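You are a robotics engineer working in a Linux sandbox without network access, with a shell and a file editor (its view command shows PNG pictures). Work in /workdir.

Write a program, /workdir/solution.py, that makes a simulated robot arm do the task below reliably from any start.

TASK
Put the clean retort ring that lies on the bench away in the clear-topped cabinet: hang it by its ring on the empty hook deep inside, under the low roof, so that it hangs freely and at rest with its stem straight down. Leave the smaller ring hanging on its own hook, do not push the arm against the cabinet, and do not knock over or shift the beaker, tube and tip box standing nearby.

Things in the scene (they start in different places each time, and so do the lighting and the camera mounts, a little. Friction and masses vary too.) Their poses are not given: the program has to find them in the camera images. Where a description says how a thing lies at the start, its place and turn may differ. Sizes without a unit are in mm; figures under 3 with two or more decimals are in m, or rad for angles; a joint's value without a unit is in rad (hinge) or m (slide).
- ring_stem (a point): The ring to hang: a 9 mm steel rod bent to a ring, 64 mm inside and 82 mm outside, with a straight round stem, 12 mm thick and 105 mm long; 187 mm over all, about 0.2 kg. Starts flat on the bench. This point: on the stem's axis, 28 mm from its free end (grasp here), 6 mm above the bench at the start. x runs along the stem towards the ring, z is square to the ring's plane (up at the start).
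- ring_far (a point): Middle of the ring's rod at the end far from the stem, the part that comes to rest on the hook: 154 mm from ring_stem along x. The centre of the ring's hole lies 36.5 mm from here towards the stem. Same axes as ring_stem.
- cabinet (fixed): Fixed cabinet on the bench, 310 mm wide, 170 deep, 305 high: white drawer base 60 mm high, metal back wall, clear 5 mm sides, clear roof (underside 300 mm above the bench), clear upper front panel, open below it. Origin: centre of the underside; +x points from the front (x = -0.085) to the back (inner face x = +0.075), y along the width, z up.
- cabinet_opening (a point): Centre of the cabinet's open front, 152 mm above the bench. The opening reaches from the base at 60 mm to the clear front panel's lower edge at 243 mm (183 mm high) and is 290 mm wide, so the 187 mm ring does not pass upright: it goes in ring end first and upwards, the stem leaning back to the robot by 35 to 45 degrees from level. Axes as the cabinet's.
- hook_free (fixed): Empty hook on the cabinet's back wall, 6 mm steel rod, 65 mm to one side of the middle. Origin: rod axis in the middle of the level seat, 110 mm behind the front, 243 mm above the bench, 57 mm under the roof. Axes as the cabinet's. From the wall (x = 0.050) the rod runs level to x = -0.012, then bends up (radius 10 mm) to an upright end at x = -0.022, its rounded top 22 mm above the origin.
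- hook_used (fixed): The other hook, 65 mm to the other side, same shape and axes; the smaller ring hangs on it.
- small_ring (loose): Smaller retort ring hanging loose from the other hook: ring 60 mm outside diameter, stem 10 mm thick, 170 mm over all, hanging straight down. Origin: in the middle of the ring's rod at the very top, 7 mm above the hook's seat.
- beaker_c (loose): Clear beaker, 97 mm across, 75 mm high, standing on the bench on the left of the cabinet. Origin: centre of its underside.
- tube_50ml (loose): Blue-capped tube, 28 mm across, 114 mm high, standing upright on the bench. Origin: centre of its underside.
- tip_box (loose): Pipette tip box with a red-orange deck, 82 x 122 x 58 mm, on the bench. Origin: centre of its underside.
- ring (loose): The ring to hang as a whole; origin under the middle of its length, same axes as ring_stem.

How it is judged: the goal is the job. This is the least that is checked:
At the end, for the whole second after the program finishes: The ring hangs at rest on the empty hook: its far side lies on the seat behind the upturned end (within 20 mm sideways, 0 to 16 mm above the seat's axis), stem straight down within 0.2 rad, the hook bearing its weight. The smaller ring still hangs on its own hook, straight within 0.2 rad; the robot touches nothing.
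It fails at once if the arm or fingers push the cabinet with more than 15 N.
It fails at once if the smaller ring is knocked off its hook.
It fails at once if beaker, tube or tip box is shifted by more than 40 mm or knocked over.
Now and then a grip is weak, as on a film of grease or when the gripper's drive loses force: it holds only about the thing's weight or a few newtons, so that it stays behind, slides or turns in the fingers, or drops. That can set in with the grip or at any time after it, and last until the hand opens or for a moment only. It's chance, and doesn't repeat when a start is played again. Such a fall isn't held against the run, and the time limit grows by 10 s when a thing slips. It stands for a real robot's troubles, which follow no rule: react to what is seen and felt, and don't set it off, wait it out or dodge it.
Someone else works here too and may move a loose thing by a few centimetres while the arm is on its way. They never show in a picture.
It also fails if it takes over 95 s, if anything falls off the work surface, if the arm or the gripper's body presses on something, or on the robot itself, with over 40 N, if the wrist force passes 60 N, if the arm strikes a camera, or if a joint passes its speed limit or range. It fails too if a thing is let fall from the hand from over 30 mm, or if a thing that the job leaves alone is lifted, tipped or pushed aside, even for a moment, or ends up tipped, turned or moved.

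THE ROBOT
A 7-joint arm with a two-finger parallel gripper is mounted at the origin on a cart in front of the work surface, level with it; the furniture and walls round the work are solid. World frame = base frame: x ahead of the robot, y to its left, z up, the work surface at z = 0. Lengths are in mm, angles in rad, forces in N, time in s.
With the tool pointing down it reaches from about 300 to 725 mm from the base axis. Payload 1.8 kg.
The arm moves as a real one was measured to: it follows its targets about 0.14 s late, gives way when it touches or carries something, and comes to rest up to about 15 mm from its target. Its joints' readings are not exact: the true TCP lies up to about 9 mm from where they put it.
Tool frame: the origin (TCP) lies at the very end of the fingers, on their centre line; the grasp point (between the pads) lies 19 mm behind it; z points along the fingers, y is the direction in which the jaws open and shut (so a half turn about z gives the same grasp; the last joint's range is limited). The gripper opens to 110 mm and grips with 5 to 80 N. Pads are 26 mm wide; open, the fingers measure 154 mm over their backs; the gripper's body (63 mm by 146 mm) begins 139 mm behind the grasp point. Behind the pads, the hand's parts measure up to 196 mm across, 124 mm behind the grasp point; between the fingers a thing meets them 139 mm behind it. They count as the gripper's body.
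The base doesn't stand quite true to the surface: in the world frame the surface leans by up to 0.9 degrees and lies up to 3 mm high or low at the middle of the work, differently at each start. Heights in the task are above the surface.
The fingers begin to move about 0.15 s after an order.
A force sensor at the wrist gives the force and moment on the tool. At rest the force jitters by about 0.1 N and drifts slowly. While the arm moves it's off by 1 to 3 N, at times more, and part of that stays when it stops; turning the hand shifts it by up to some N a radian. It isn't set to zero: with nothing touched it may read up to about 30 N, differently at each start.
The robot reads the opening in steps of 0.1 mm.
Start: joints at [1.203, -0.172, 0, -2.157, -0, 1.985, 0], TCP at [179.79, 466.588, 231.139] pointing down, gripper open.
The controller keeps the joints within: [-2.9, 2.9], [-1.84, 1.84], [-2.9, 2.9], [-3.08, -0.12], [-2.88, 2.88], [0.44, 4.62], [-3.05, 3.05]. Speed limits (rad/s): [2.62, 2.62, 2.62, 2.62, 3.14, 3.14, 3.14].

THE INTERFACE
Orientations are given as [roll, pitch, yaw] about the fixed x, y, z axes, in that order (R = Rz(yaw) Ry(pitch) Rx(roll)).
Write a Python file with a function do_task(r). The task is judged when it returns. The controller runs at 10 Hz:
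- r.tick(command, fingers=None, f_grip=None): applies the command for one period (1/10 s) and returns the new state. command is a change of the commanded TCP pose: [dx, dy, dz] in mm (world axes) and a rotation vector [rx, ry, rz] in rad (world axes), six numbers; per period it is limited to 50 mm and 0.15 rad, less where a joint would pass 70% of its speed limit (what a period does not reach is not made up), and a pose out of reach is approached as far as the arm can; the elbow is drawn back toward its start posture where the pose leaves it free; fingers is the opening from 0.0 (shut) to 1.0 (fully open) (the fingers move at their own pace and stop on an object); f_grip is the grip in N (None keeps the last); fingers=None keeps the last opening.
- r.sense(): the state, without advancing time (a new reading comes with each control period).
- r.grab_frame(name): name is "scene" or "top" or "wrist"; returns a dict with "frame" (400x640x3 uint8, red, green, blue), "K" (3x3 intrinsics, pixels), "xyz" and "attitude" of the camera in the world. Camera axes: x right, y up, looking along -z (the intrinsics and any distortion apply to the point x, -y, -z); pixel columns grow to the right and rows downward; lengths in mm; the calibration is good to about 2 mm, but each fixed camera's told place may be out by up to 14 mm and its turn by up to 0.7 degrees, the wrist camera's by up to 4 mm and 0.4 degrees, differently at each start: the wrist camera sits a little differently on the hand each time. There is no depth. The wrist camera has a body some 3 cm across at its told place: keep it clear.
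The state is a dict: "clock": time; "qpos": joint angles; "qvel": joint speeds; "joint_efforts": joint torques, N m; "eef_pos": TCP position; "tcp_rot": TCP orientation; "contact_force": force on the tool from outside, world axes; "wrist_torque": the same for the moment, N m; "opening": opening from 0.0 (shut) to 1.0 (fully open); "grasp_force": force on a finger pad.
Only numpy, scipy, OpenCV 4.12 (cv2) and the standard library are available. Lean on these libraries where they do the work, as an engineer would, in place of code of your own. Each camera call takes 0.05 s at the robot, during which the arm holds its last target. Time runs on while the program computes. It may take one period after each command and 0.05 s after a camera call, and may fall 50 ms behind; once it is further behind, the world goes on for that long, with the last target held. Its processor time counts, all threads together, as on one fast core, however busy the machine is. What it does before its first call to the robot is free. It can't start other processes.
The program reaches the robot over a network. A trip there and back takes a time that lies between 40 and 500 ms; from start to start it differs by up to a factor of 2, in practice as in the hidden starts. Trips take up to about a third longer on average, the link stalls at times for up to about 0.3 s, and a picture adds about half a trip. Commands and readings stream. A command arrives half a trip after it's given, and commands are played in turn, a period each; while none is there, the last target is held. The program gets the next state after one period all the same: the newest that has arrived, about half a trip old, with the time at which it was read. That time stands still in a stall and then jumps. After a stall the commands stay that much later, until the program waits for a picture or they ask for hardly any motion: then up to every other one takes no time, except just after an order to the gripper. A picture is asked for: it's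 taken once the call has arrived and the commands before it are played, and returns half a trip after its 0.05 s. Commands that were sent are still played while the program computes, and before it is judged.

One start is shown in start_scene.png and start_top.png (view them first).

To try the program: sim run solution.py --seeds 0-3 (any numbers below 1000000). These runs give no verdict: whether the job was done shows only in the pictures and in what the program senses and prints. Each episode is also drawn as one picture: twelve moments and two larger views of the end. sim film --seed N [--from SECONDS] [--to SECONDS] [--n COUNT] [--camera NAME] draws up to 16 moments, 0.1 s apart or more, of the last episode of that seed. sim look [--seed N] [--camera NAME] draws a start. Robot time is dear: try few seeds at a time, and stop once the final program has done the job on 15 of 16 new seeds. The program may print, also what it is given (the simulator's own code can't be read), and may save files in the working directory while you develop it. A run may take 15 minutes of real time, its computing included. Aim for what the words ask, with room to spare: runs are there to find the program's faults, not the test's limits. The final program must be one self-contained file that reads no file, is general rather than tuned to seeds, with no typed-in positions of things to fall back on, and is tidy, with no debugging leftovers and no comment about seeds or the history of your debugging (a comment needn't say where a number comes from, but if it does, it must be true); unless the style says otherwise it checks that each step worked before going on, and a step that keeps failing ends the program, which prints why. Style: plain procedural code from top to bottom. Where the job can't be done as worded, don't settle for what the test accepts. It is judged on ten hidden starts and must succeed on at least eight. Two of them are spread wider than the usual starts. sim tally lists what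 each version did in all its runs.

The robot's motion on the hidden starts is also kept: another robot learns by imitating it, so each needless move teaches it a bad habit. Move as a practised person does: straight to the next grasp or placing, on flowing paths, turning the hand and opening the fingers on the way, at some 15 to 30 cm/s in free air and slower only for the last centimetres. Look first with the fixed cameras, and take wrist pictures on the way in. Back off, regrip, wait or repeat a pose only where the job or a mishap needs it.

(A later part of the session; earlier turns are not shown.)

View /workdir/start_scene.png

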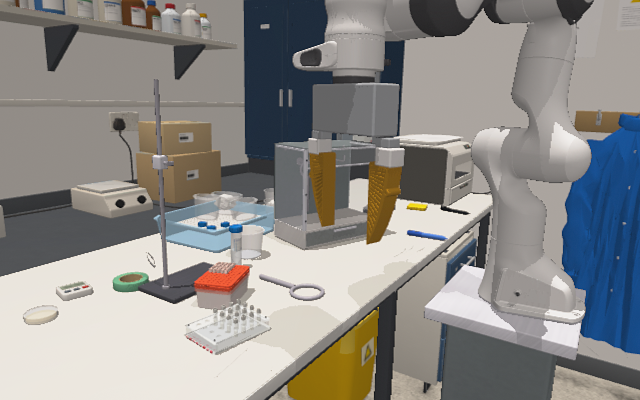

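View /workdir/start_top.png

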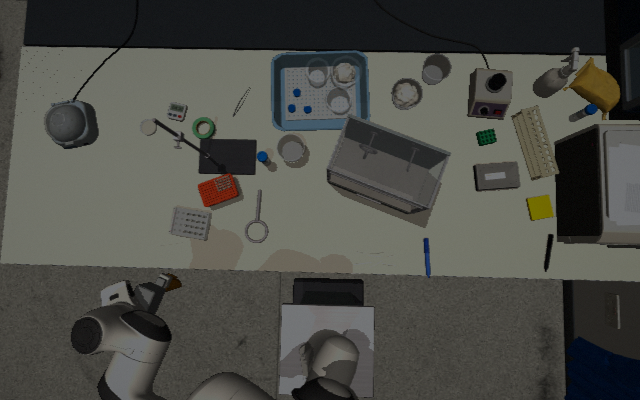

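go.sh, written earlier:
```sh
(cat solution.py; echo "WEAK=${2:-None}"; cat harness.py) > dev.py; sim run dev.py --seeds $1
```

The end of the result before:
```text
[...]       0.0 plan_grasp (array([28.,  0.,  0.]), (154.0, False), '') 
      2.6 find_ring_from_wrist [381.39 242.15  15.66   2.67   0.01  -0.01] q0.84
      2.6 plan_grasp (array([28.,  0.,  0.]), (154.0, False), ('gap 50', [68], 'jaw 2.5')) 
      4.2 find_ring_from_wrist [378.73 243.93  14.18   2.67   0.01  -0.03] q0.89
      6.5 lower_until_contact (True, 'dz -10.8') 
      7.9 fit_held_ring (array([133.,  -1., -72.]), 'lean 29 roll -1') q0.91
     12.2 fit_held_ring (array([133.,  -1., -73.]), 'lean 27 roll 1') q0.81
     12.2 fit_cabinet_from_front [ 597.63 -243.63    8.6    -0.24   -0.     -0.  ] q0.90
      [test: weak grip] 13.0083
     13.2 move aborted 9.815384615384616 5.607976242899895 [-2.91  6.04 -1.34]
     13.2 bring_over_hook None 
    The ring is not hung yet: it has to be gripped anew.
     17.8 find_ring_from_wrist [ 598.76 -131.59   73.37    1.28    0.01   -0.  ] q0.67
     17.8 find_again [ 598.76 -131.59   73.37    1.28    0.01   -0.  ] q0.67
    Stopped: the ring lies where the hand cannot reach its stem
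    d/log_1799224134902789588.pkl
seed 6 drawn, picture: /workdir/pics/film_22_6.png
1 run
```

```bash
cd /workdir && cat solution.py && cat go.sh harness.py && ls pics | tail -20
```

View /workdir/pics/film_19_3.png

```text
"""Hang the retort ring on the empty hook in the clear-topped cabinet.

The stem is gripped with the hand leaning towards the ring, so that the ring later
points upwards while the hand is still nearly upright; only so does the arm fit between
its own base and the cabinet. Ring and hook are measured in the same wrist pictures,
which cancels most of the errors of the camera mount and of the joint readings.

Units are mm, rad, N. Frames are 4x4 matrices. The ring's frame lies at ring_far.
A hand pose is [x, y, z, yaw, roll, pitch]; a positive pitch raises the camera's side.
"""
import itertools

import cv2
import numpy as np
from scipy.ndimage import maximum_filter1d, uniform_filter1d
from scipy.spatial import cKDTree
from scipy.spatial.transform import Rotation

cv2.setNumThreads(1)
DEG = np.pi / 180

# ---------------------------------------------------------------- things
RING_RADIUS, RING_ROD, STEM_ROD = 36.5, 4.5, 6.0
STEM_START, STEM_END = 77.5, 182.5          # from ring_far
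HOOK_Y, HOOK_Z, TIP_X, WALL_X, FLOOR_Z = 65.0, 243.0, 3.0, 75.0, 60.0
SEAT_Z = HOOK_Z + 3 + RING_ROD              # ring_far when the ring lies on the hook
TIP_BOX_HEIGHT, TUBE_HEIGHT, BEAKER_HEIGHT, BEAKER_RADIUS = 58.0, 114.0, 75.0, 48.5
CABINET_BOXES = np.array([
    [[-88, -158, 0], [85, 158, 60]], [[-88, -158, 240], [-78, 158, 305]],
    [[-88, -158, 297], [85, 158, 305]], [[75, -158, 0], [85, 158, 305]],
    [[-88, 145, 0], [85, 158, 305]], [[-88, -158, 0], [85, -145, 305]]], float)

# ---------------------------------------------------------------- robot
LINKS = [(0, 333, 0), (0, 0, -90), (0, 316, 90), (82.5, 0, 90), (-82.5, 384, -90), (0, 0, 90), (88, 0, 90)]
TOOL_LENGTH = 348.3
JOINT_LOW = np.array([-2.9, -1.84, -2.9, -3.08, -2.88, 0.44, -3.05])
JOINT_HIGH = np.array([2.9, 1.84, 2.9, -0.12, 2.88, 4.62, 3.05])
JOINT_SPEED = np.array([2.62] * 4 + [3.14] * 3)
ELBOW_PULL = np.array([0, 0, 0.07, 0, 0.07, 0, 0])      # per period, towards zero
EYE = np.eye(4)                                         # wrist camera in the tool frame
EYE[:3, :3] = Rotation.from_euler('YZ', [-0.2516, 90 * DEG]).as_matrix()
EYE[:3, 3] = 84.1, -16.1, -222.0
FINGER_COLOUR = (12, 200, 25), (26, 255, 255)           # HSV range
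FULL_OPENING, TIP_HALF_WIDTH = 110.0, 8.0

# ---------------------------------------------------------------- choices
OPENING, GRIP, LIGHT_GRIP = 27.0, 70.0, 8.0
LEAN, LEAST_LEAN = 28 * DEG, 16 * DEG       # of the hand towards the ring
MOST_PITCH = 28 * DEG                       # beyond this the wrist flips over at the cabinet
GRASP_AT = 154.0                            # from ring_far
CARRY_Z, FAST = 180.0, 260.0
MOST_TRIM = np.array([20, 20, 20, 0.08, 0.08, 0.08])
TIME_LIMIT = 92.0


class Failed(Exception):
    """A step could not be made to work."""


# ================================================================ geometry

def frame(pose):
    """Frame(s) of pose(s) [x, y, z, yaw, roll, pitch]."""
    pose = np.asarray(pose, float)
    flat = pose.reshape(-1, 6)
    out = np.tile(np.eye(4), (len(flat), 1, 1))
    out[:, :3, :3] = Rotation.from_euler('ZXY', flat[:, 3:] * [1, 1, -1]).as_matrix()
    out[:, :3, 3] = flat[:, :3]
    return out.reshape(pose.shape[:-1] + (4, 4))


def pose_of(T, near_yaw=0.0):
    yaw, roll, pitch = Rotation.from_matrix(T[:3, :3]).as_euler('ZXY')
    return np.r_[T[:3, 3], near_yaw + (yaw - near_yaw + np.pi) % (2 * np.pi) - np.pi, roll, -pitch]


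FLIP = np.diag([1.0, -1, -1, 1])


def tool_frame(pose):
    return frame(pose) @ FLIP


def apply(T, points):
    return np.asarray(points, float) @ np.swapaxes(T[..., :3, :3], -1, -2) + T[..., None, :3, 3]


def grid(*axes):
    return np.stack(np.meshgrid(*axes, indexing='ij'), -1).reshape(-1, len(axes)).astype(float)


def steps(reach, step):
    count = int(reach / step + 1e-6)
    return np.arange(-count, count + 1) * step


# ================================================================ edge models and pictures
# A model has one row per edge sample: point, direction, and the signed distance of the
# visible edge from that point (the radius, for the two outlines of a rod).

def edge(a, b, count, radius=0.0):
    points = np.linspace(a, b, count)
    along = np.tile((points[-1] - points[0]) / np.linalg.norm(points[-1] - points[0]), (count, 1))
    return np.vstack([np.c_[points, along, np.full(count, side)] for side in sorted({-radius, radius})])


def circle(centre, size, count, radius=0.0, sweep=3.1):
    t = np.linspace(-sweep, sweep, count)
    points = np.c_[np.cos(t), np.sin(t), 0 * t] * size + centre
    return np.vstack([np.c_[points, -np.sin(t), np.cos(t), 0 * t, 0 * t + side] for side in sorted({-radius, radius})])


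def ring_model(stem_end):
    return np.vstack([circle((-RING_RADIUS, 0, 0), RING_RADIUS, 36, RING_ROD, 2.85),
                      edge((-STEM_START - 4, 0, 0), (-stem_end, 0, 0), int((stem_end - STEM_START) / 5), STEM_ROD)])


def both_sides(a, b, count, radius=0.0):
    return np.vstack([edge(np.multiply(a, (1, s, 1)), np.multiply(b, (1, s, 1)), count, radius) for s in (1, -1)])


WHOLE_RING, HELD_RING = ring_model(STEM_END - 3), ring_model(125)
BEAKER_RIM = circle((0, 0, BEAKER_HEIGHT), BEAKER_RADIUS - 1.5, 48)
WALL_FOOT = edge((75, -145, 60), (75, 145, 60), 20)
FLOOR_SIDES = both_sides((-70, 154, 60), (70, 154, 60), 8)
CABINET_FROM_TOP = np.vstack([
    edge((85, -150, 305), (85, 150, 305), 24), WALL_FOOT, edge((-85, -150, 303), (-85, 150, 303), 12),
    both_sides((-80, 155, 303), (80, 155, 303), 14), both_sides((5, HOOK_Y, HOOK_Z), (68, HOOK_Y, HOOK_Z), 7, 3.5)])
CABINET_FROM_FRONT = np.vstack([
    edge((-79.7, -140, 246.4), (-79.7, 140, 246.4), 20), edge((-86.1, -140, 243), (-86.1, 140, 243), 20),
    both_sides((-75.8, 147.6, 70), (-75.8, 147.6, 220), 12), both_sides((-84.8, 158.5, 70), (-84.8, 158.5, 220), 12),
    edge((-86.5, -140, 60), (-86.5, 140, 60), 20), FLOOR_SIDES, WALL_FOOT])
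CABINET_THROUGH_ROOF = np.vstack([
    WALL_FOOT, FLOOR_SIDES, both_sides((75, 154, 65), (75, 154, 200), 12),
    both_sides((10, HOOK_Y, HOOK_Z), (55, HOOK_Y, HOOK_Z), 12, 3.0),
    both_sides((-75.8, 158.5, 70), (-75.8, 158.5, 200), 8)])


def make_view(shot):
    """A picture with its camera frame (z forward, y down), gradients and edge directions."""
    T = np.eye(4)
    T[:3, :3], T[:3, 3] = Rotation.from_euler('xyz', shot['attitude']).as_matrix(), shot['xyz']
    image = np.ascontiguousarray(shot['frame'])
    smooth = cv2.GaussianBlur(cv2.log(image.astype(np.float32) + 16), (0, 0), 0.7)
    gx, gy = (cv2.Sobel(smooth, cv2.CV_32F, dx, 1 - dx, scale=1 / 8) for dx in (1, 0))
    xx, xy, yy = (cv2.transform(a * b, np.ones((1, 3)) / 3) for a, b in ((gx, gx), (gx, gy), (gy, gy)))
    weight = 1 / (xx + yy + 0.012 ** 2)
    return dict(image=image, K=np.asarray(shot['K'], float), T=T @ FLIP, tensor=cv2.merge([xx, xy, yy]),
                direction=cv2.merge([(xx - yy) * weight, 2 * xy * weight]))


def project(view, points):
    """Pixels and depths of points in the world."""
    local = (points - view['T'][:3, 3]) @ view['T'][:3, :3] @ view['K'].T
    depth = np.maximum(local[..., 2:], 1.0)
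    return local[..., :2] / depth, depth


def sample(image, pixels):
    rows = pixels.reshape(-1, pixels.shape[-2], 2).astype(np.float32)
    return cv2.remap(image, rows, None, cv2.INTER_LINEAR).reshape(pixels.shape[:-1] + image.shape[2:])


def outline(view, model, T):
    """Pixels and unit normals of a model's edges."""
    pixels, depth = project(view, apply(T, model[:, :3]))
    along = project(view, apply(T, model[:, :3] + model[:, 3:6]))[0] - pixels
    normal = along[..., ::-1] * [1, -1] / (np.linalg.norm(along, axis=-1, keepdims=True) + 1e-9)
    return pixels + normal * model[:, 6:] * view['K'][0, 0] / depth, normal


def refine(view, model, guess, spread):
    """Pull a model onto the nearest edges. spread is how far the guess may be out, along and
    about its own axes. Returns the frame and the share of the visible edges that were found."""
    offsets, change, nudges = np.arange(-7, 7.1, 0.5), np.zeros(6), np.diag([0.2] * 3 + [0.002] * 3)
    for reach in (4, 3, 2, 1.5, 1.2, 1):
        pixels, normal = outline(view, model, guess @ frame(np.vstack([change, change + nudges])))
        n = normal[0]
        xx, xy, yy = np.moveaxis(sample(view['tensor'], pixels[0][:, None] + offsets[:, None] * n[:, None]), -1, 0)
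        across = xx * n[:, :1] ** 2 + 2 * xy * n[:, :1] * n[:, 1:] + yy * n[:, 1:] ** 2
        before, here, after = across[:, :-2], across[:, 1:-1], across[:, 2:]
        peak = (here > before) & (here >= after) & (here > 0.7 * (xx + yy)[:, 1:-1])
        place = offsets[1:-1] + 0.25 * (after - before) * peak / np.maximum(2 * here - before - after, 1e-12)
        merit = peak * here / (here + 0.008 ** 2) * np.exp(-0.5 * (place / reach) ** 2)
        best = np.arange(len(model)), merit.argmax(1)
        weight = np.sqrt(merit[best])
        slopes = (((pixels[1:] - pixels[0]) * n).sum(-1) / nudges.sum(1)[:, None]).T
        change = change + np.linalg.lstsq(np.vstack([slopes * weight[:, None], np.diag(1 / np.asarray(spread))]),
                                          np.r_[place[best] * weight, -change / spread], rcond=None)[0]
    visible = ((pixels[0] > 2) & (pixels[0] < np.array(view['image'].shape[1::-1]) - 3)).all(1)
    return guess @ frame(change), merit[best].sum() / max(visible.sum(), 0.6 * len(model))


def search(view, model, frames, shifts, spread, blur, tries=5):
    """Try a model in every frame with every shift (world axes) and refine the likeliest places."""
    field = cv2.GaussianBlur(view['direction'], (0, 0), blur)
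    moved = (shifts @ view['T'][:3, :3] @ view['K'].T).astype(np.float32)
    scores = []
    for T in frames:
        pixels, normal = outline(view, model, T)
        depth = project(view, apply(T, model[:, :3]))[1]
        u, v, w = (np.c_[pixels * depth, depth].T.astype(np.float32)[k] + moved[:, k:k + 1] for k in range(3))
        w = np.maximum(w, 1)
        wanted = np.c_[normal[:, 0] ** 2 - normal[:, 1] ** 2, 2 * normal.prod(1)].astype(np.float32)
        scores.append(cv2.remap(field, u / w, v / w, cv2.INTER_LINEAR).reshape(len(shifts), -1) @ wanted.ravel())
    scores, fits = np.array(scores), []
    for _ in range(tries):
        i, j = np.unravel_index(scores.argmax(), scores.shape)
        guess = frames[i].copy()
        guess[:3, 3] += shifts[j]
        fits.append(refine(view, model, guess, spread))
        scores[max(i - 1, 0):i + 2, np.linalg.norm(shifts - shifts[j], axis=1) < 5] = -np.inf
    return max(fits, key=lambda fit: fit[1])


def plan_view(view, z, low, high, step):
    """The picture as a map of the level plane at height z; rows run along y."""
    x, y = np.meshgrid(np.arange(low[0], high[0], step), np.arange(low[1], high[1], step))
    return sample(view['image'], project(view, np.dstack([x, y, np.full(x.shape, z)]))[0])


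# ================================================================ finding things

REACH_LOW, REACH_HIGH = np.array([180.0, -520]), np.array([790.0, 520])


def lying_rings(view, z, low, high, step=2.0):
    """The likeliest frames of a ring lying level at height z: a grey circle with a stem."""
    image = plan_view(view, z, low, high, step)
    contrast = np.log(image + np.float32(8)) - np.log(cv2.medianBlur(image, 15) + np.float32(8))
    red, green, blue = cv2.split(contrast)
    mark = np.minimum(np.abs(red + green + blue) / 0.45 + np.maximum(blue - red, 0) / 0.1, 1)
    mark *= (np.abs(green - red) < 0.25) & (np.abs(blue - red) < 0.5)
    radius = np.hypot(*np.meshgrid(steps(56, step), steps(56, step)))
    rod, beside = np.abs(radius - RING_RADIUS) < 3.5, (radius < 27) | (np.abs(radius - 50) < 4)
    roundness = cv2.filter2D(mark, -1, rod / rod.sum() - beside / beside.sum())
    yaws = np.arange(0, 360, 1.5) * DEG
    ahead, left = np.c_[np.cos(yaws), np.sin(yaws)][:, None], np.c_[-np.sin(yaws), np.cos(yaws)][:, None]
    stem = -np.arange(46, 142, 4.0)[:, None] * ahead
    found = []
    for row, column in np.argwhere((roundness == cv2.dilate(roundness, np.ones((9, 9)))) & (roundness > 0.2)):
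        lines = [sample(mark, (stem + side * left) / step + [column, row]).mean(1) for side in (-14, -3, 0, 3, 14)]
        straightness = np.mean(lines[1:4], 0) - (lines[0] + lines[4]) / 2
        k = straightness.argmax()
        far = low + step * np.array([column, row]) + RING_RADIUS * ahead[k, 0]
        found.append((roundness[row, column] * straightness[k], frame([*far, z, yaws[k], 0, 0])))
    return sorted(found, key=lambda item: -item[0])[:3]


def find_ring_from_top(view, heights):
    found = [item for z in heights for item in lying_rings(view, z + STEM_ROD, REACH_LOW, REACH_HIGH)]
    score, ring = max(found, key=lambda item: item[0], default=(0, None))
    return ring if score > 0.25 else None


def find_ring_from_wrist(view, expected, heights=None, reach=190.0, least=0.55):
    around = apply(expected, [[-90, 0, 0]])[0, :2]
    found = [item for z in heights or [expected[2, 3] - STEM_ROD]
             for item in lying_rings(view, z + STEM_ROD, around - reach, around + reach)]
    turns = frame(grid([-RING_RADIUS], [0], [0], steps(9, 1) * DEG, [0], [0])) @ frame([RING_RADIUS, 0, 0, 0, 0, 0])
    fits = [search(view, WHOLE_RING, guess @ turns, grid(steps(6, 1.5), steps(6, 1.5), steps(6, 3)),
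                   [5, 5, 6, 0.05, 0.03, 0.03], 0.8, 2)
            for guess in [expected] + [guess for _, guess in sorted(found, key=lambda item: -item[0])[:2]]]
    ring, quality = max(fits, key=lambda fit: fit[1])
    return ring if quality > least else None


def colour_mask(image, low, high):
    mask = cv2.inRange(cv2.cvtColor(image, cv2.COLOR_RGB2HSV), low, high)
    return cv2.morphologyEx(mask, cv2.MORPH_OPEN, np.ones((3, 3)))


def find_neighbours(view, ring):
    """Tip box, tube and beaker near the ring: for each a tree of the points it covers, and its top."""
    bench, middle = ring[2, 3] - STEM_ROD, apply(ring, [[-110, 0, 0]])[0, :2]
    found = []
    for height, low, high in ((TIP_BOX_HEIGHT, (0, 150, 40), (9, 255, 255)), (TUBE_HEIGHT, (100, 170, 40), (120, 255, 255))):
        mask = colour_mask(plan_view(view, bench + height, middle - 150, middle + 150, 1.5), low, high)
        points = middle - 150 + 1.5 * np.argwhere(mask)[:, ::-1]
        if len(points) > 40:
            found.append((cKDTree(points), bench + height))
    clear = 1 - cv2.dilate(colour_mask(view['image'], *FINGER_COLOUR), np.ones((7, 7)))[..., None] // 255
    view = dict(view, tensor=view['tensor'] * clear, direction=view['direction'] * clear)
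    rim, quality = search(view, BEAKER_RIM, frame([[*middle, bench, 0, 0, 0]]), grid(steps(170, 3), steps(170, 3), [0]),
                          [4, 4, 6, 0.001, 0.01, 0.01], 1.2, 3)
    if quality > 0.47:
        disc = grid(steps(BEAKER_RADIUS, 2), steps(BEAKER_RADIUS, 2))
        found.append((cKDTree(disc[np.hypot(*disc.T) <= BEAKER_RADIUS] + rim[:2, 3]), bench + BEAKER_HEIGHT))
    return found


def jaw_offset(view):
< truncated lines 293-631 >
...pth):
    """Follow the legs and go on straight down by at most depth, until something bears the hand.
    The hand is left pressing on it."""
    start = legs[-1][0]
    poses, forces, heights = trajectory(arm['pose'], legs + [(raised(start, -depth), speed)]), [], []
    for pose in poses:
        state = step(r, arm, pose, trim=pose[2] > start[2] - 3)
        forces.append(state['contact_force'][2])
        heights.append(state['eef_pos'][2])
        if len(forces) > 5 and heights[-1] < start[2] + 9:
            rise = min(forces[-2:]) - np.median(forces[:-2])
            if rise > 3 * force or (rise > force and heights[-3] - heights[-1] < 0.13 * speed):
                return True
    return False


def look(r, arm, camera='wrist'):
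    view = make_view(r.grab_frame(camera))
    if camera == 'wrist':
        view['tool'] = view['T'] @ np.linalg.inv(EYE)
        if arm['jaw_offset'] is None:
            arm['jaw_offset'] = jaw_offset(view)
        view['T'][:3, 3] -= arm['jaw_offset'] * view['tool'][:3, 1]
    arm['history'] = arm['history'][3:] + arm['history'][-1:] * 3
    arm['state'] = r.sense()
    return view


# ================================================================ the steps of the job

def hover_over(r, arm, ring, cabinet):
    """Move above the ring and measure it there. Returns its frame (or None) and the picture."""
    style, yaw = plan_grasp(arm, ring, cabinet)
    move(r, arm, route(arm['pose'], grasp_poses(ring, style, yaw)[0], OPEN_HAND, cabinet), opening=OPENING)
    view = look(r, arm)
    return find_ring_from_wrist(view, ring), view


def pick(r, arm, ring, view, cabinet):
    """Grip the stem and lift. If that works, arm['held'] becomes the ring's frame in the tool frame."""
    for _ in range(3):
        style, yaw = plan_grasp(arm, ring, cabinet, find_neighbours(view, ring), hovering=True)
        move(r, arm, [(grasp_poses(ring, style, yaw)[1], 170)])
        view = look(r, arm)
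        before, ring = ring, find_ring_from_wrist(view, ring)
        if ring is None:
            return
        if np.abs(apply(ring, [[-style[3], 0, 0], [0, 0, 0]]) - apply(before, [[-style[3], 0, 0], [0, 0, 0]]))[:, :2].max() < 10:
            break       # otherwise it has been moved meanwhile
    grasp = grasp_poses(ring, style, yaw)[2]
    if lies_in_cabinet(ring, cabinet) and apply(np.linalg.inv(cabinet), [grasp[:3]])[0, 0] < -95:
        move(r, arm, [(raised(grasp, -10), 60)])        # the stem overhangs the cabinet's floor
        wait(r, arm, 3)
    elif not lower_until_contact(r, arm, [(raised(grasp, 17), 60), (raised(grasp, 6), 40)], 20, 2.5, 36):
        return
    # The stem's axis is only 6 mm above the bench, so the fingertips keep pressing down as they shut.
    step(r, arm, raised(arm['pose'], -2), opening=0.0, grip=GRIP, trim=False)
    for _ in range(15):
        if grip_is_firm(arm):
            move(r, arm, [(lifted(grasp), 150)], in_contact=True)
            arm['held'] = ring_in_tool(style[0], style[1], style[3])
            look_at_held_ring(r, arm)
            return
        wait(r, arm, 1)


def look_at_held_ring(r, arm):
    """Take a wrist picture and bring arm['held'] up to date from it."""
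    view = look(r, arm)
    if arm['held'] is None or not stem_between_fingers(arm):
        arm['held'] = None
    else:
        seen = fit_held_ring(view, arm['held'])     # a ring hidden by the fingers hangs down from them
        arm['held'] = ring_in_tool(-90 * DEG - arm['pose'][5], 0, GRASP_AT) if seen is None else seen
    return view


def fit_to_hang(arm):
    """Whether the ring is held firmly, and so that the fingers will clear the front panel."""
    held = arm['held']
    return held is not None and grip_is_firm(arm) and lean_of(held) > LEAST_LEAN and held[0, 3] > 122


def with_ring(held):
    return np.vstack([SHUT_HAND, np.c_[apply(held, RING_SPHERES[:, :3]), RING_SPHERES[:, 3]]])


def bring_over_hook(r, arm, cabinet, side):
    """Carry the ring in and up over the hook's end, correcting the cabinet's frame on the way.
    Returns where ring_far was last seen, in that frame, or None if the ring has dropped."""
    def at(x, z, rise):
        return pose_at_cabinet(cabinet, side, arm['held'], x, z, rise)

    start, before = arm['pose'].copy(), at(-125, 205, lean_of(arm['held']) / DEG)
    start[2] = max(start[2], CARRY_Z)
    upright = start * [1, 1, 1, 1, 1, 0.3]
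    if clearance(upright[None], with_ring(arm['held']), cabinet)[0] > 40:
        start = upright
    legs = [(start, 200)] + route(start, before, with_ring(arm['held']), cabinet) + [(at(-36, 226, 49), 160)]
    arrived = move(r, arm, legs, grip_check=grip_is_firm)
    view = look_at_held_ring(r, arm)
    seen = fit_cabinet_from_front(view, cabinet) if arrived else None
    if seen is not None:
        cabinet[:] = seen
        if fit_to_hang(arm):
            legs = [(at(-22, 252, 50), 90), (at(-18, 285, 50), 80), (at(14, 283, 51), 60)]
            arrived = move(r, arm, legs, grip_check=grip_is_firm)
            view = look_at_held_ring(r, arm)
            seen = fit_cabinet_through_roof(view, cabinet) if arrived else None
            cabinet[:] = cabinet if seen is None else seen
    return None if arm['held'] is None else (np.linalg.inv(cabinet) @ view['tool'] @ arm['held'])[:3, 3]


def is_over_hook(far, side):
    behind_end = far[0] > TIP_X + 3 and far[2] > HOOK_Z
    return abs(far[1] - side * HOOK_Y) < 22 and (behind_end or (far[0] > TIP_X - 15 and far[2] > HOOK_Z + 29))


def rest_on_hook(r, arm, cabinet, side, far):
    """Lower the ring behind the hook's end, steepening it as far as the wrist allows, until the hook bears it."""
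    corners = [(16, 273, 53), (16, SEAT_Z + 7, 58)] if far[2] > SEAT_Z + 10 else [(16, SEAT_Z + 3, 58)]
    legs = [(pose_at_cabinet(cabinet, side, arm['held'], *corner), 40) for corner in corners]
    lower_until_contact(r, arm, legs, 18, 1.0, 22)


def let_go(r, arm, cabinet, side):
    """Open, draw back, and watch until the ring hangs still. False if it is not on the hook."""
    wait(r, arm, 3, opening=OPENING)
    arm['held'] = None
    move(r, arm, [(backed_off(arm['pose'], 50), 100)], in_contact=True)
    ring, ends, misses = None, [], 0
    for _ in range(30):
        ring = fit_hanging_ring(look(r, arm), cabinet, side, ring)
        misses = misses + 1 if ring is None else 0
        if misses == 3:
            return False
        if ring is not None:
            ends.append(apply(ring, [[-STEM_END, 0, 0]])[0])
            if len(ends) >= 4 and np.ptp(ends[-4:], axis=0)[:2].max() < 1.5 and ring[2, 0] > np.cos(0.18):
                return True
        wait(r, arm, 2)
    raise Failed('the ring is on the hook but does not come to rest hanging straight')


def hand_depth(arm, cabinet):
    """The fingertips' x in the cabinet's frame, or minus infinity if they are not before its opening."""
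    x, y, _ = apply(np.linalg.inv(cabinet), [arm['pose'][:3]])[0]
    return x if abs(y) < 145 else -np.inf


def draw_ring_out(r, arm, cabinet):
    """If the held ring is inside the cabinet, bring it out under the front panel."""
    x, y, z = (np.linalg.inv(cabinet) @ tool_frame(arm['pose']) @ arm['held'])[:3, 3]
    if x > -115 and abs(y) < 145:
        low = raised(arm['pose'], np.clip(z, FLOOR_Z + 15, 205) - z)
        low[:3] -= cabinet[:3, 0] * min(x + 115, 15)
        out = pose_at_cabinet(cabinet, y / HOOK_Y, arm['held'], -125, np.clip(z, FLOOR_Z + 15, 205),
                              lean_of(arm['held']) / DEG)
        if not move(r, arm, [(low, 80), (out, 100)]):
            raise Failed('the ring is caught in the cabinet')


def set_down(r, arm, place, cabinet):
    """Lay the ring on the bench, far end first, letting a drooping ring turn in the fingers."""
    held, yaw = arm['held'], pose_of(place, arm['pose'][3])[3]
    distance, droop = np.linalg.norm(held[:3, 3]), np.clip(-lean_of(held), 0, 80 * DEG)

    def on_arc(angle):
        tcp = apply(frame([*place[:3, 3], yaw, 0, 0]), [[-distance * np.cos(angle), 0, distance * np.sin(angle)]])[0]
        return np.r_[tcp, yaw, 0, -max(lean_of(held), 0)]

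    touching = raised(on_arc(droop), 15)
    above = raised(touching, max(arm['pose'][2] - touching[2], 0) / 2)
    if move(r, arm, route(arm['pose'], above, with_ring(held), cabinet) + [(touching, 150)], grip_check=stem_between_fingers):
        wait(r, arm, 1, grip=LIGHT_GRIP if droop > 5 * DEG else GRIP)
        arc = [(raised(on_arc(angle), -3), 100) for angle in np.linspace(droop, 0, 7) if angle > 8 * DEG]
        lower_until_contact(r, arm, arc + [(raised(on_arc(0), 8), 60)], 25, 3.0, 30)
    arm['held'] = None


def find_again(r, arm, cabinet):
    """Look for a ring that is not in the hand: first below the hand, then over the whole bench."""
    wait(r, arm, 4, opening=OPENING)
    above = arm['pose'] * [1, 1, 0, 1, 1, 0.3] + [0, 0, max(arm['pose'][2], 145), 0, 0, 0]
    if hand_depth(arm, cabinet) > -170:
        above = arm['pose'] - np.r_[cabinet[:3, 0] * (hand_depth(arm, cabinet) + 170), 0, 0, 0]
        above[2], above[5] = max(above[2], 190), min(above[5], 12 * DEG)
    elif clearance(above[None], OPEN_HAND, cabinet)[0] < 15:
        above = backed_off(arm['pose'], max(145 - arm['pose'][2], 0))
    move(r, arm, [(above, 170)], in_contact=True)
    heights = [cabinet[2, 3], cabinet[2, 3] + FLOOR_Z]
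    ring = find_ring_from_wrist(look(r, arm), frame(above) @ frame([GRASP_AT, 0, 0, 0, 0, 0]), heights, 300.0, 0.66)
    if ring is None:
        ring = find_ring_from_top(look(r, arm, 'top'), heights)
    if ring is None:        # the arm may be hiding it
        move(r, arm, route(arm['pose'], arm['home'], OPEN_HAND, cabinet))
        ring = find_ring_from_top(look(r, arm, 'top'), heights)
    if ring is None:
        raise Failed('the ring is lost: no camera sees it lying within reach')
    return ring


def do_job(r, arm):
    overview = look(r, arm, 'top')
    cabinet, side = find_cabinet(overview)
    ring = find_ring_from_top(overview, [0.0])
    if ring is None:
        raise Failed('the ring was not found in the top picture')
    place = ring
    for attempt in range(5):
        seen, view = hover_over(r, arm, ring, cabinet)
        if seen is not None:
            if attempt == 0:
                # The cabinet shares the top camera's error. It is only partly trusted: the ring may have been moved.
                error = seen[:3, 3] - ring[:3, 3]
                cabinet[:3, 3] += error * min(0.7, 10 / (np.linalg.norm(error[:2]) + 1e-6))
            place = place if lies_in_cabinet(seen, cabinet) else seen
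            pick(r, arm, seen, view, cabinet)
        for _ in range(2):
            if not fit_to_hang(arm):
                break
            far = bring_over_hook(r, arm, cabinet, side)
            over_hook = far is not None and is_over_hook(far, side)
            if over_hook:
                rest_on_hook(r, arm, cabinet, side, far)
            if (over_hook or (far is None and hand_depth(arm, cabinet) > -125)) and let_go(r, arm, cabinet, side):
                return
            if arm['held'] is not None:
                draw_ring_out(r, arm, cabinet)
        print('The ring is not hung yet: it has to be gripped anew.')
        if arm['held'] is not None:
            draw_ring_out(r, arm, cabinet)
            set_down(r, arm, free_place(arm, overview, cabinet, place), cabinet)
        ring = find_again(r, arm, cabinet)
    raise Failed('five grips in a row did not get the ring onto the hook')


def do_task(r):
    state = r.sense()
    home = measured_pose(state, state['qpos'][0])
    arm = dict(state=state, home=home, pose=home, trim=np.zeros(6), history=[np.r_[home, home]] * 9,
               jaw_offset=None, held=None, deadline=state['clock'] + TIME_LIMIT)
    try:
        do_job(r, arm)
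        print('Done: the ring hangs at rest on the hook.')
    except Failed as reason:
        print('Stopped:', reason)
(cat solution.py; echo "WEAK=${2:-None}"; cat harness.py) > dev.py; sim run dev.py --seeds $1

# ---- development harness
import pickle, time
_LOG=dict(st=[],shots=[],ev=[]); _now=[0]; _q=[]
np.set_printoptions(precision=2,suppress=True,linewidth=200)
class _P:
    def __init__(s,r): s.r=r; s.weak=None; s.g=None; s.n=0
    def sense(s): return s.r.sense()
    def tick(s,c,f=None,g=None):
        if g is not None: s.g=g
        if f is not None: s.n = (1 if f==0 and s.weak is None else 0)
        elif s.n: s.n+=1
        if WEAK and s.n==WEAK[0]: s.weak=True; g=5; f=.15 if len(WEAK)>2 else f; print('  [test: weak grip]',_now[0])
        elif WEAK and s.weak and (s.n==WEAK[1] or s.n==0): s.weak=False; g=s.g; f=0. if len(WEAK)>2 and f is None else f
        elif s.weak: g=None
        st=s.r.tick(c,f,g); _now[0]=st['clock']; _LOG['st'].append((np.array(c),st)); return st
    def grab_frame(s,n):
        f=s.r.grab_frame(n); _LOG['shots'].append(('%.1f'%_now[0],n,f,s.r.sense(),len(_LOG['st']))); return f
def _wrap(name,fmt,quiet=False):
    f=globals()[name]
    def g(*a,**k):
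        _q.clear(); o=f(*a,**k); _LOG['ev'].append((name,len(_LOG['shots'])-1,o,[x for x in a if isinstance(x,(np.ndarray,int,list))]))
        if not quiet: print('%5.1f'%_now[0],name,None if o is None else fmt(o,a),'q%.2f'%max(_q) if _q and name.startswith('fi') else '')
        return o
    globals()[name]=g
_rf=refine
def refine(*a):
    o=_rf(*a);_q.append(o[1]);return o
_pp=lambda o,a:pose_of(o)
_wrap('find_cabinet',lambda o,a:(pose_of(o[0])[[0,1,3]],o[1]));_wrap('find_ring_from_top',_pp);_wrap('find_ring_from_wrist',_pp)
_wrap('fit_cabinet_from_front',_pp);_wrap('fit_cabinet_through_roof',_pp)
_wrap('fit_held_ring',lambda o,a:(o[:3,3].round(),'lean %.0f roll %.0f'%(lean_of(o)/DEG,pose_of(FLIP@o)[4]/DEG)))
_wrap('fit_hanging_ring',_pp,True)
_wrap('plan_grasp',lambda o,a:((np.array(o[0][:3])/DEG).round(),o[0][3:],'' if len(a)<4 else ('gap %.0f'%neighbour_gap(between(grasp_poses(a[1],*o)[1:],3),a[3]),[round(n[1]) for n in a[3]],'jaw %.1f'%a[0]['jaw_offset'])))
_wrap('lower_until_contact',lambda o,a:(o,'dz %.1f'%(a[1]['state']['eef_pos'][2]-a[2][-1][0][2])))
for _n in('set_down','find_again','free_place'):_wrap(_n,_pp)
_wrap('bring_over_hook',lambda o,a:o)
_mv=move
def move(r,arm,*a,**k):
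    o=_mv(r,arm,*a,**k)
    if not o: print('%5.1f'%_now[0],'move aborted',arm['state']['opening']*110,arm['state']['grasp_force'],arm['state']['contact_force'])
    return o
_do=do_task
def do_task(r):
    try:_do(_P(r))
    finally:
        h=[e[2] for e in _LOG['ev'] if e[0]=='fit_hanging_ring']
        if h and h[-1] is not None: print('hang fits',len(h),'none',sum(x is None for x in h),'last',pose_of(h[-1]@frame([0,0,0,0,0,-np.pi/2])))
        n='d/log_%d.pkl'%time.time_ns();print(n);pickle.dump(_LOG,open(n,'wb'))
look_83.png
look_84.png
look_85.png
look_86.png
look_87.png
look_88.png
look_89.png
look_9.png
look_90.png
look_91.png
look_92.png
part_0_0.png
part_1_0.png
part_2_7.png
part_3_14.png
part_4_14.png
part_5_14.png
part_6_54.png
part_7_3.png
part_8_4.png
```

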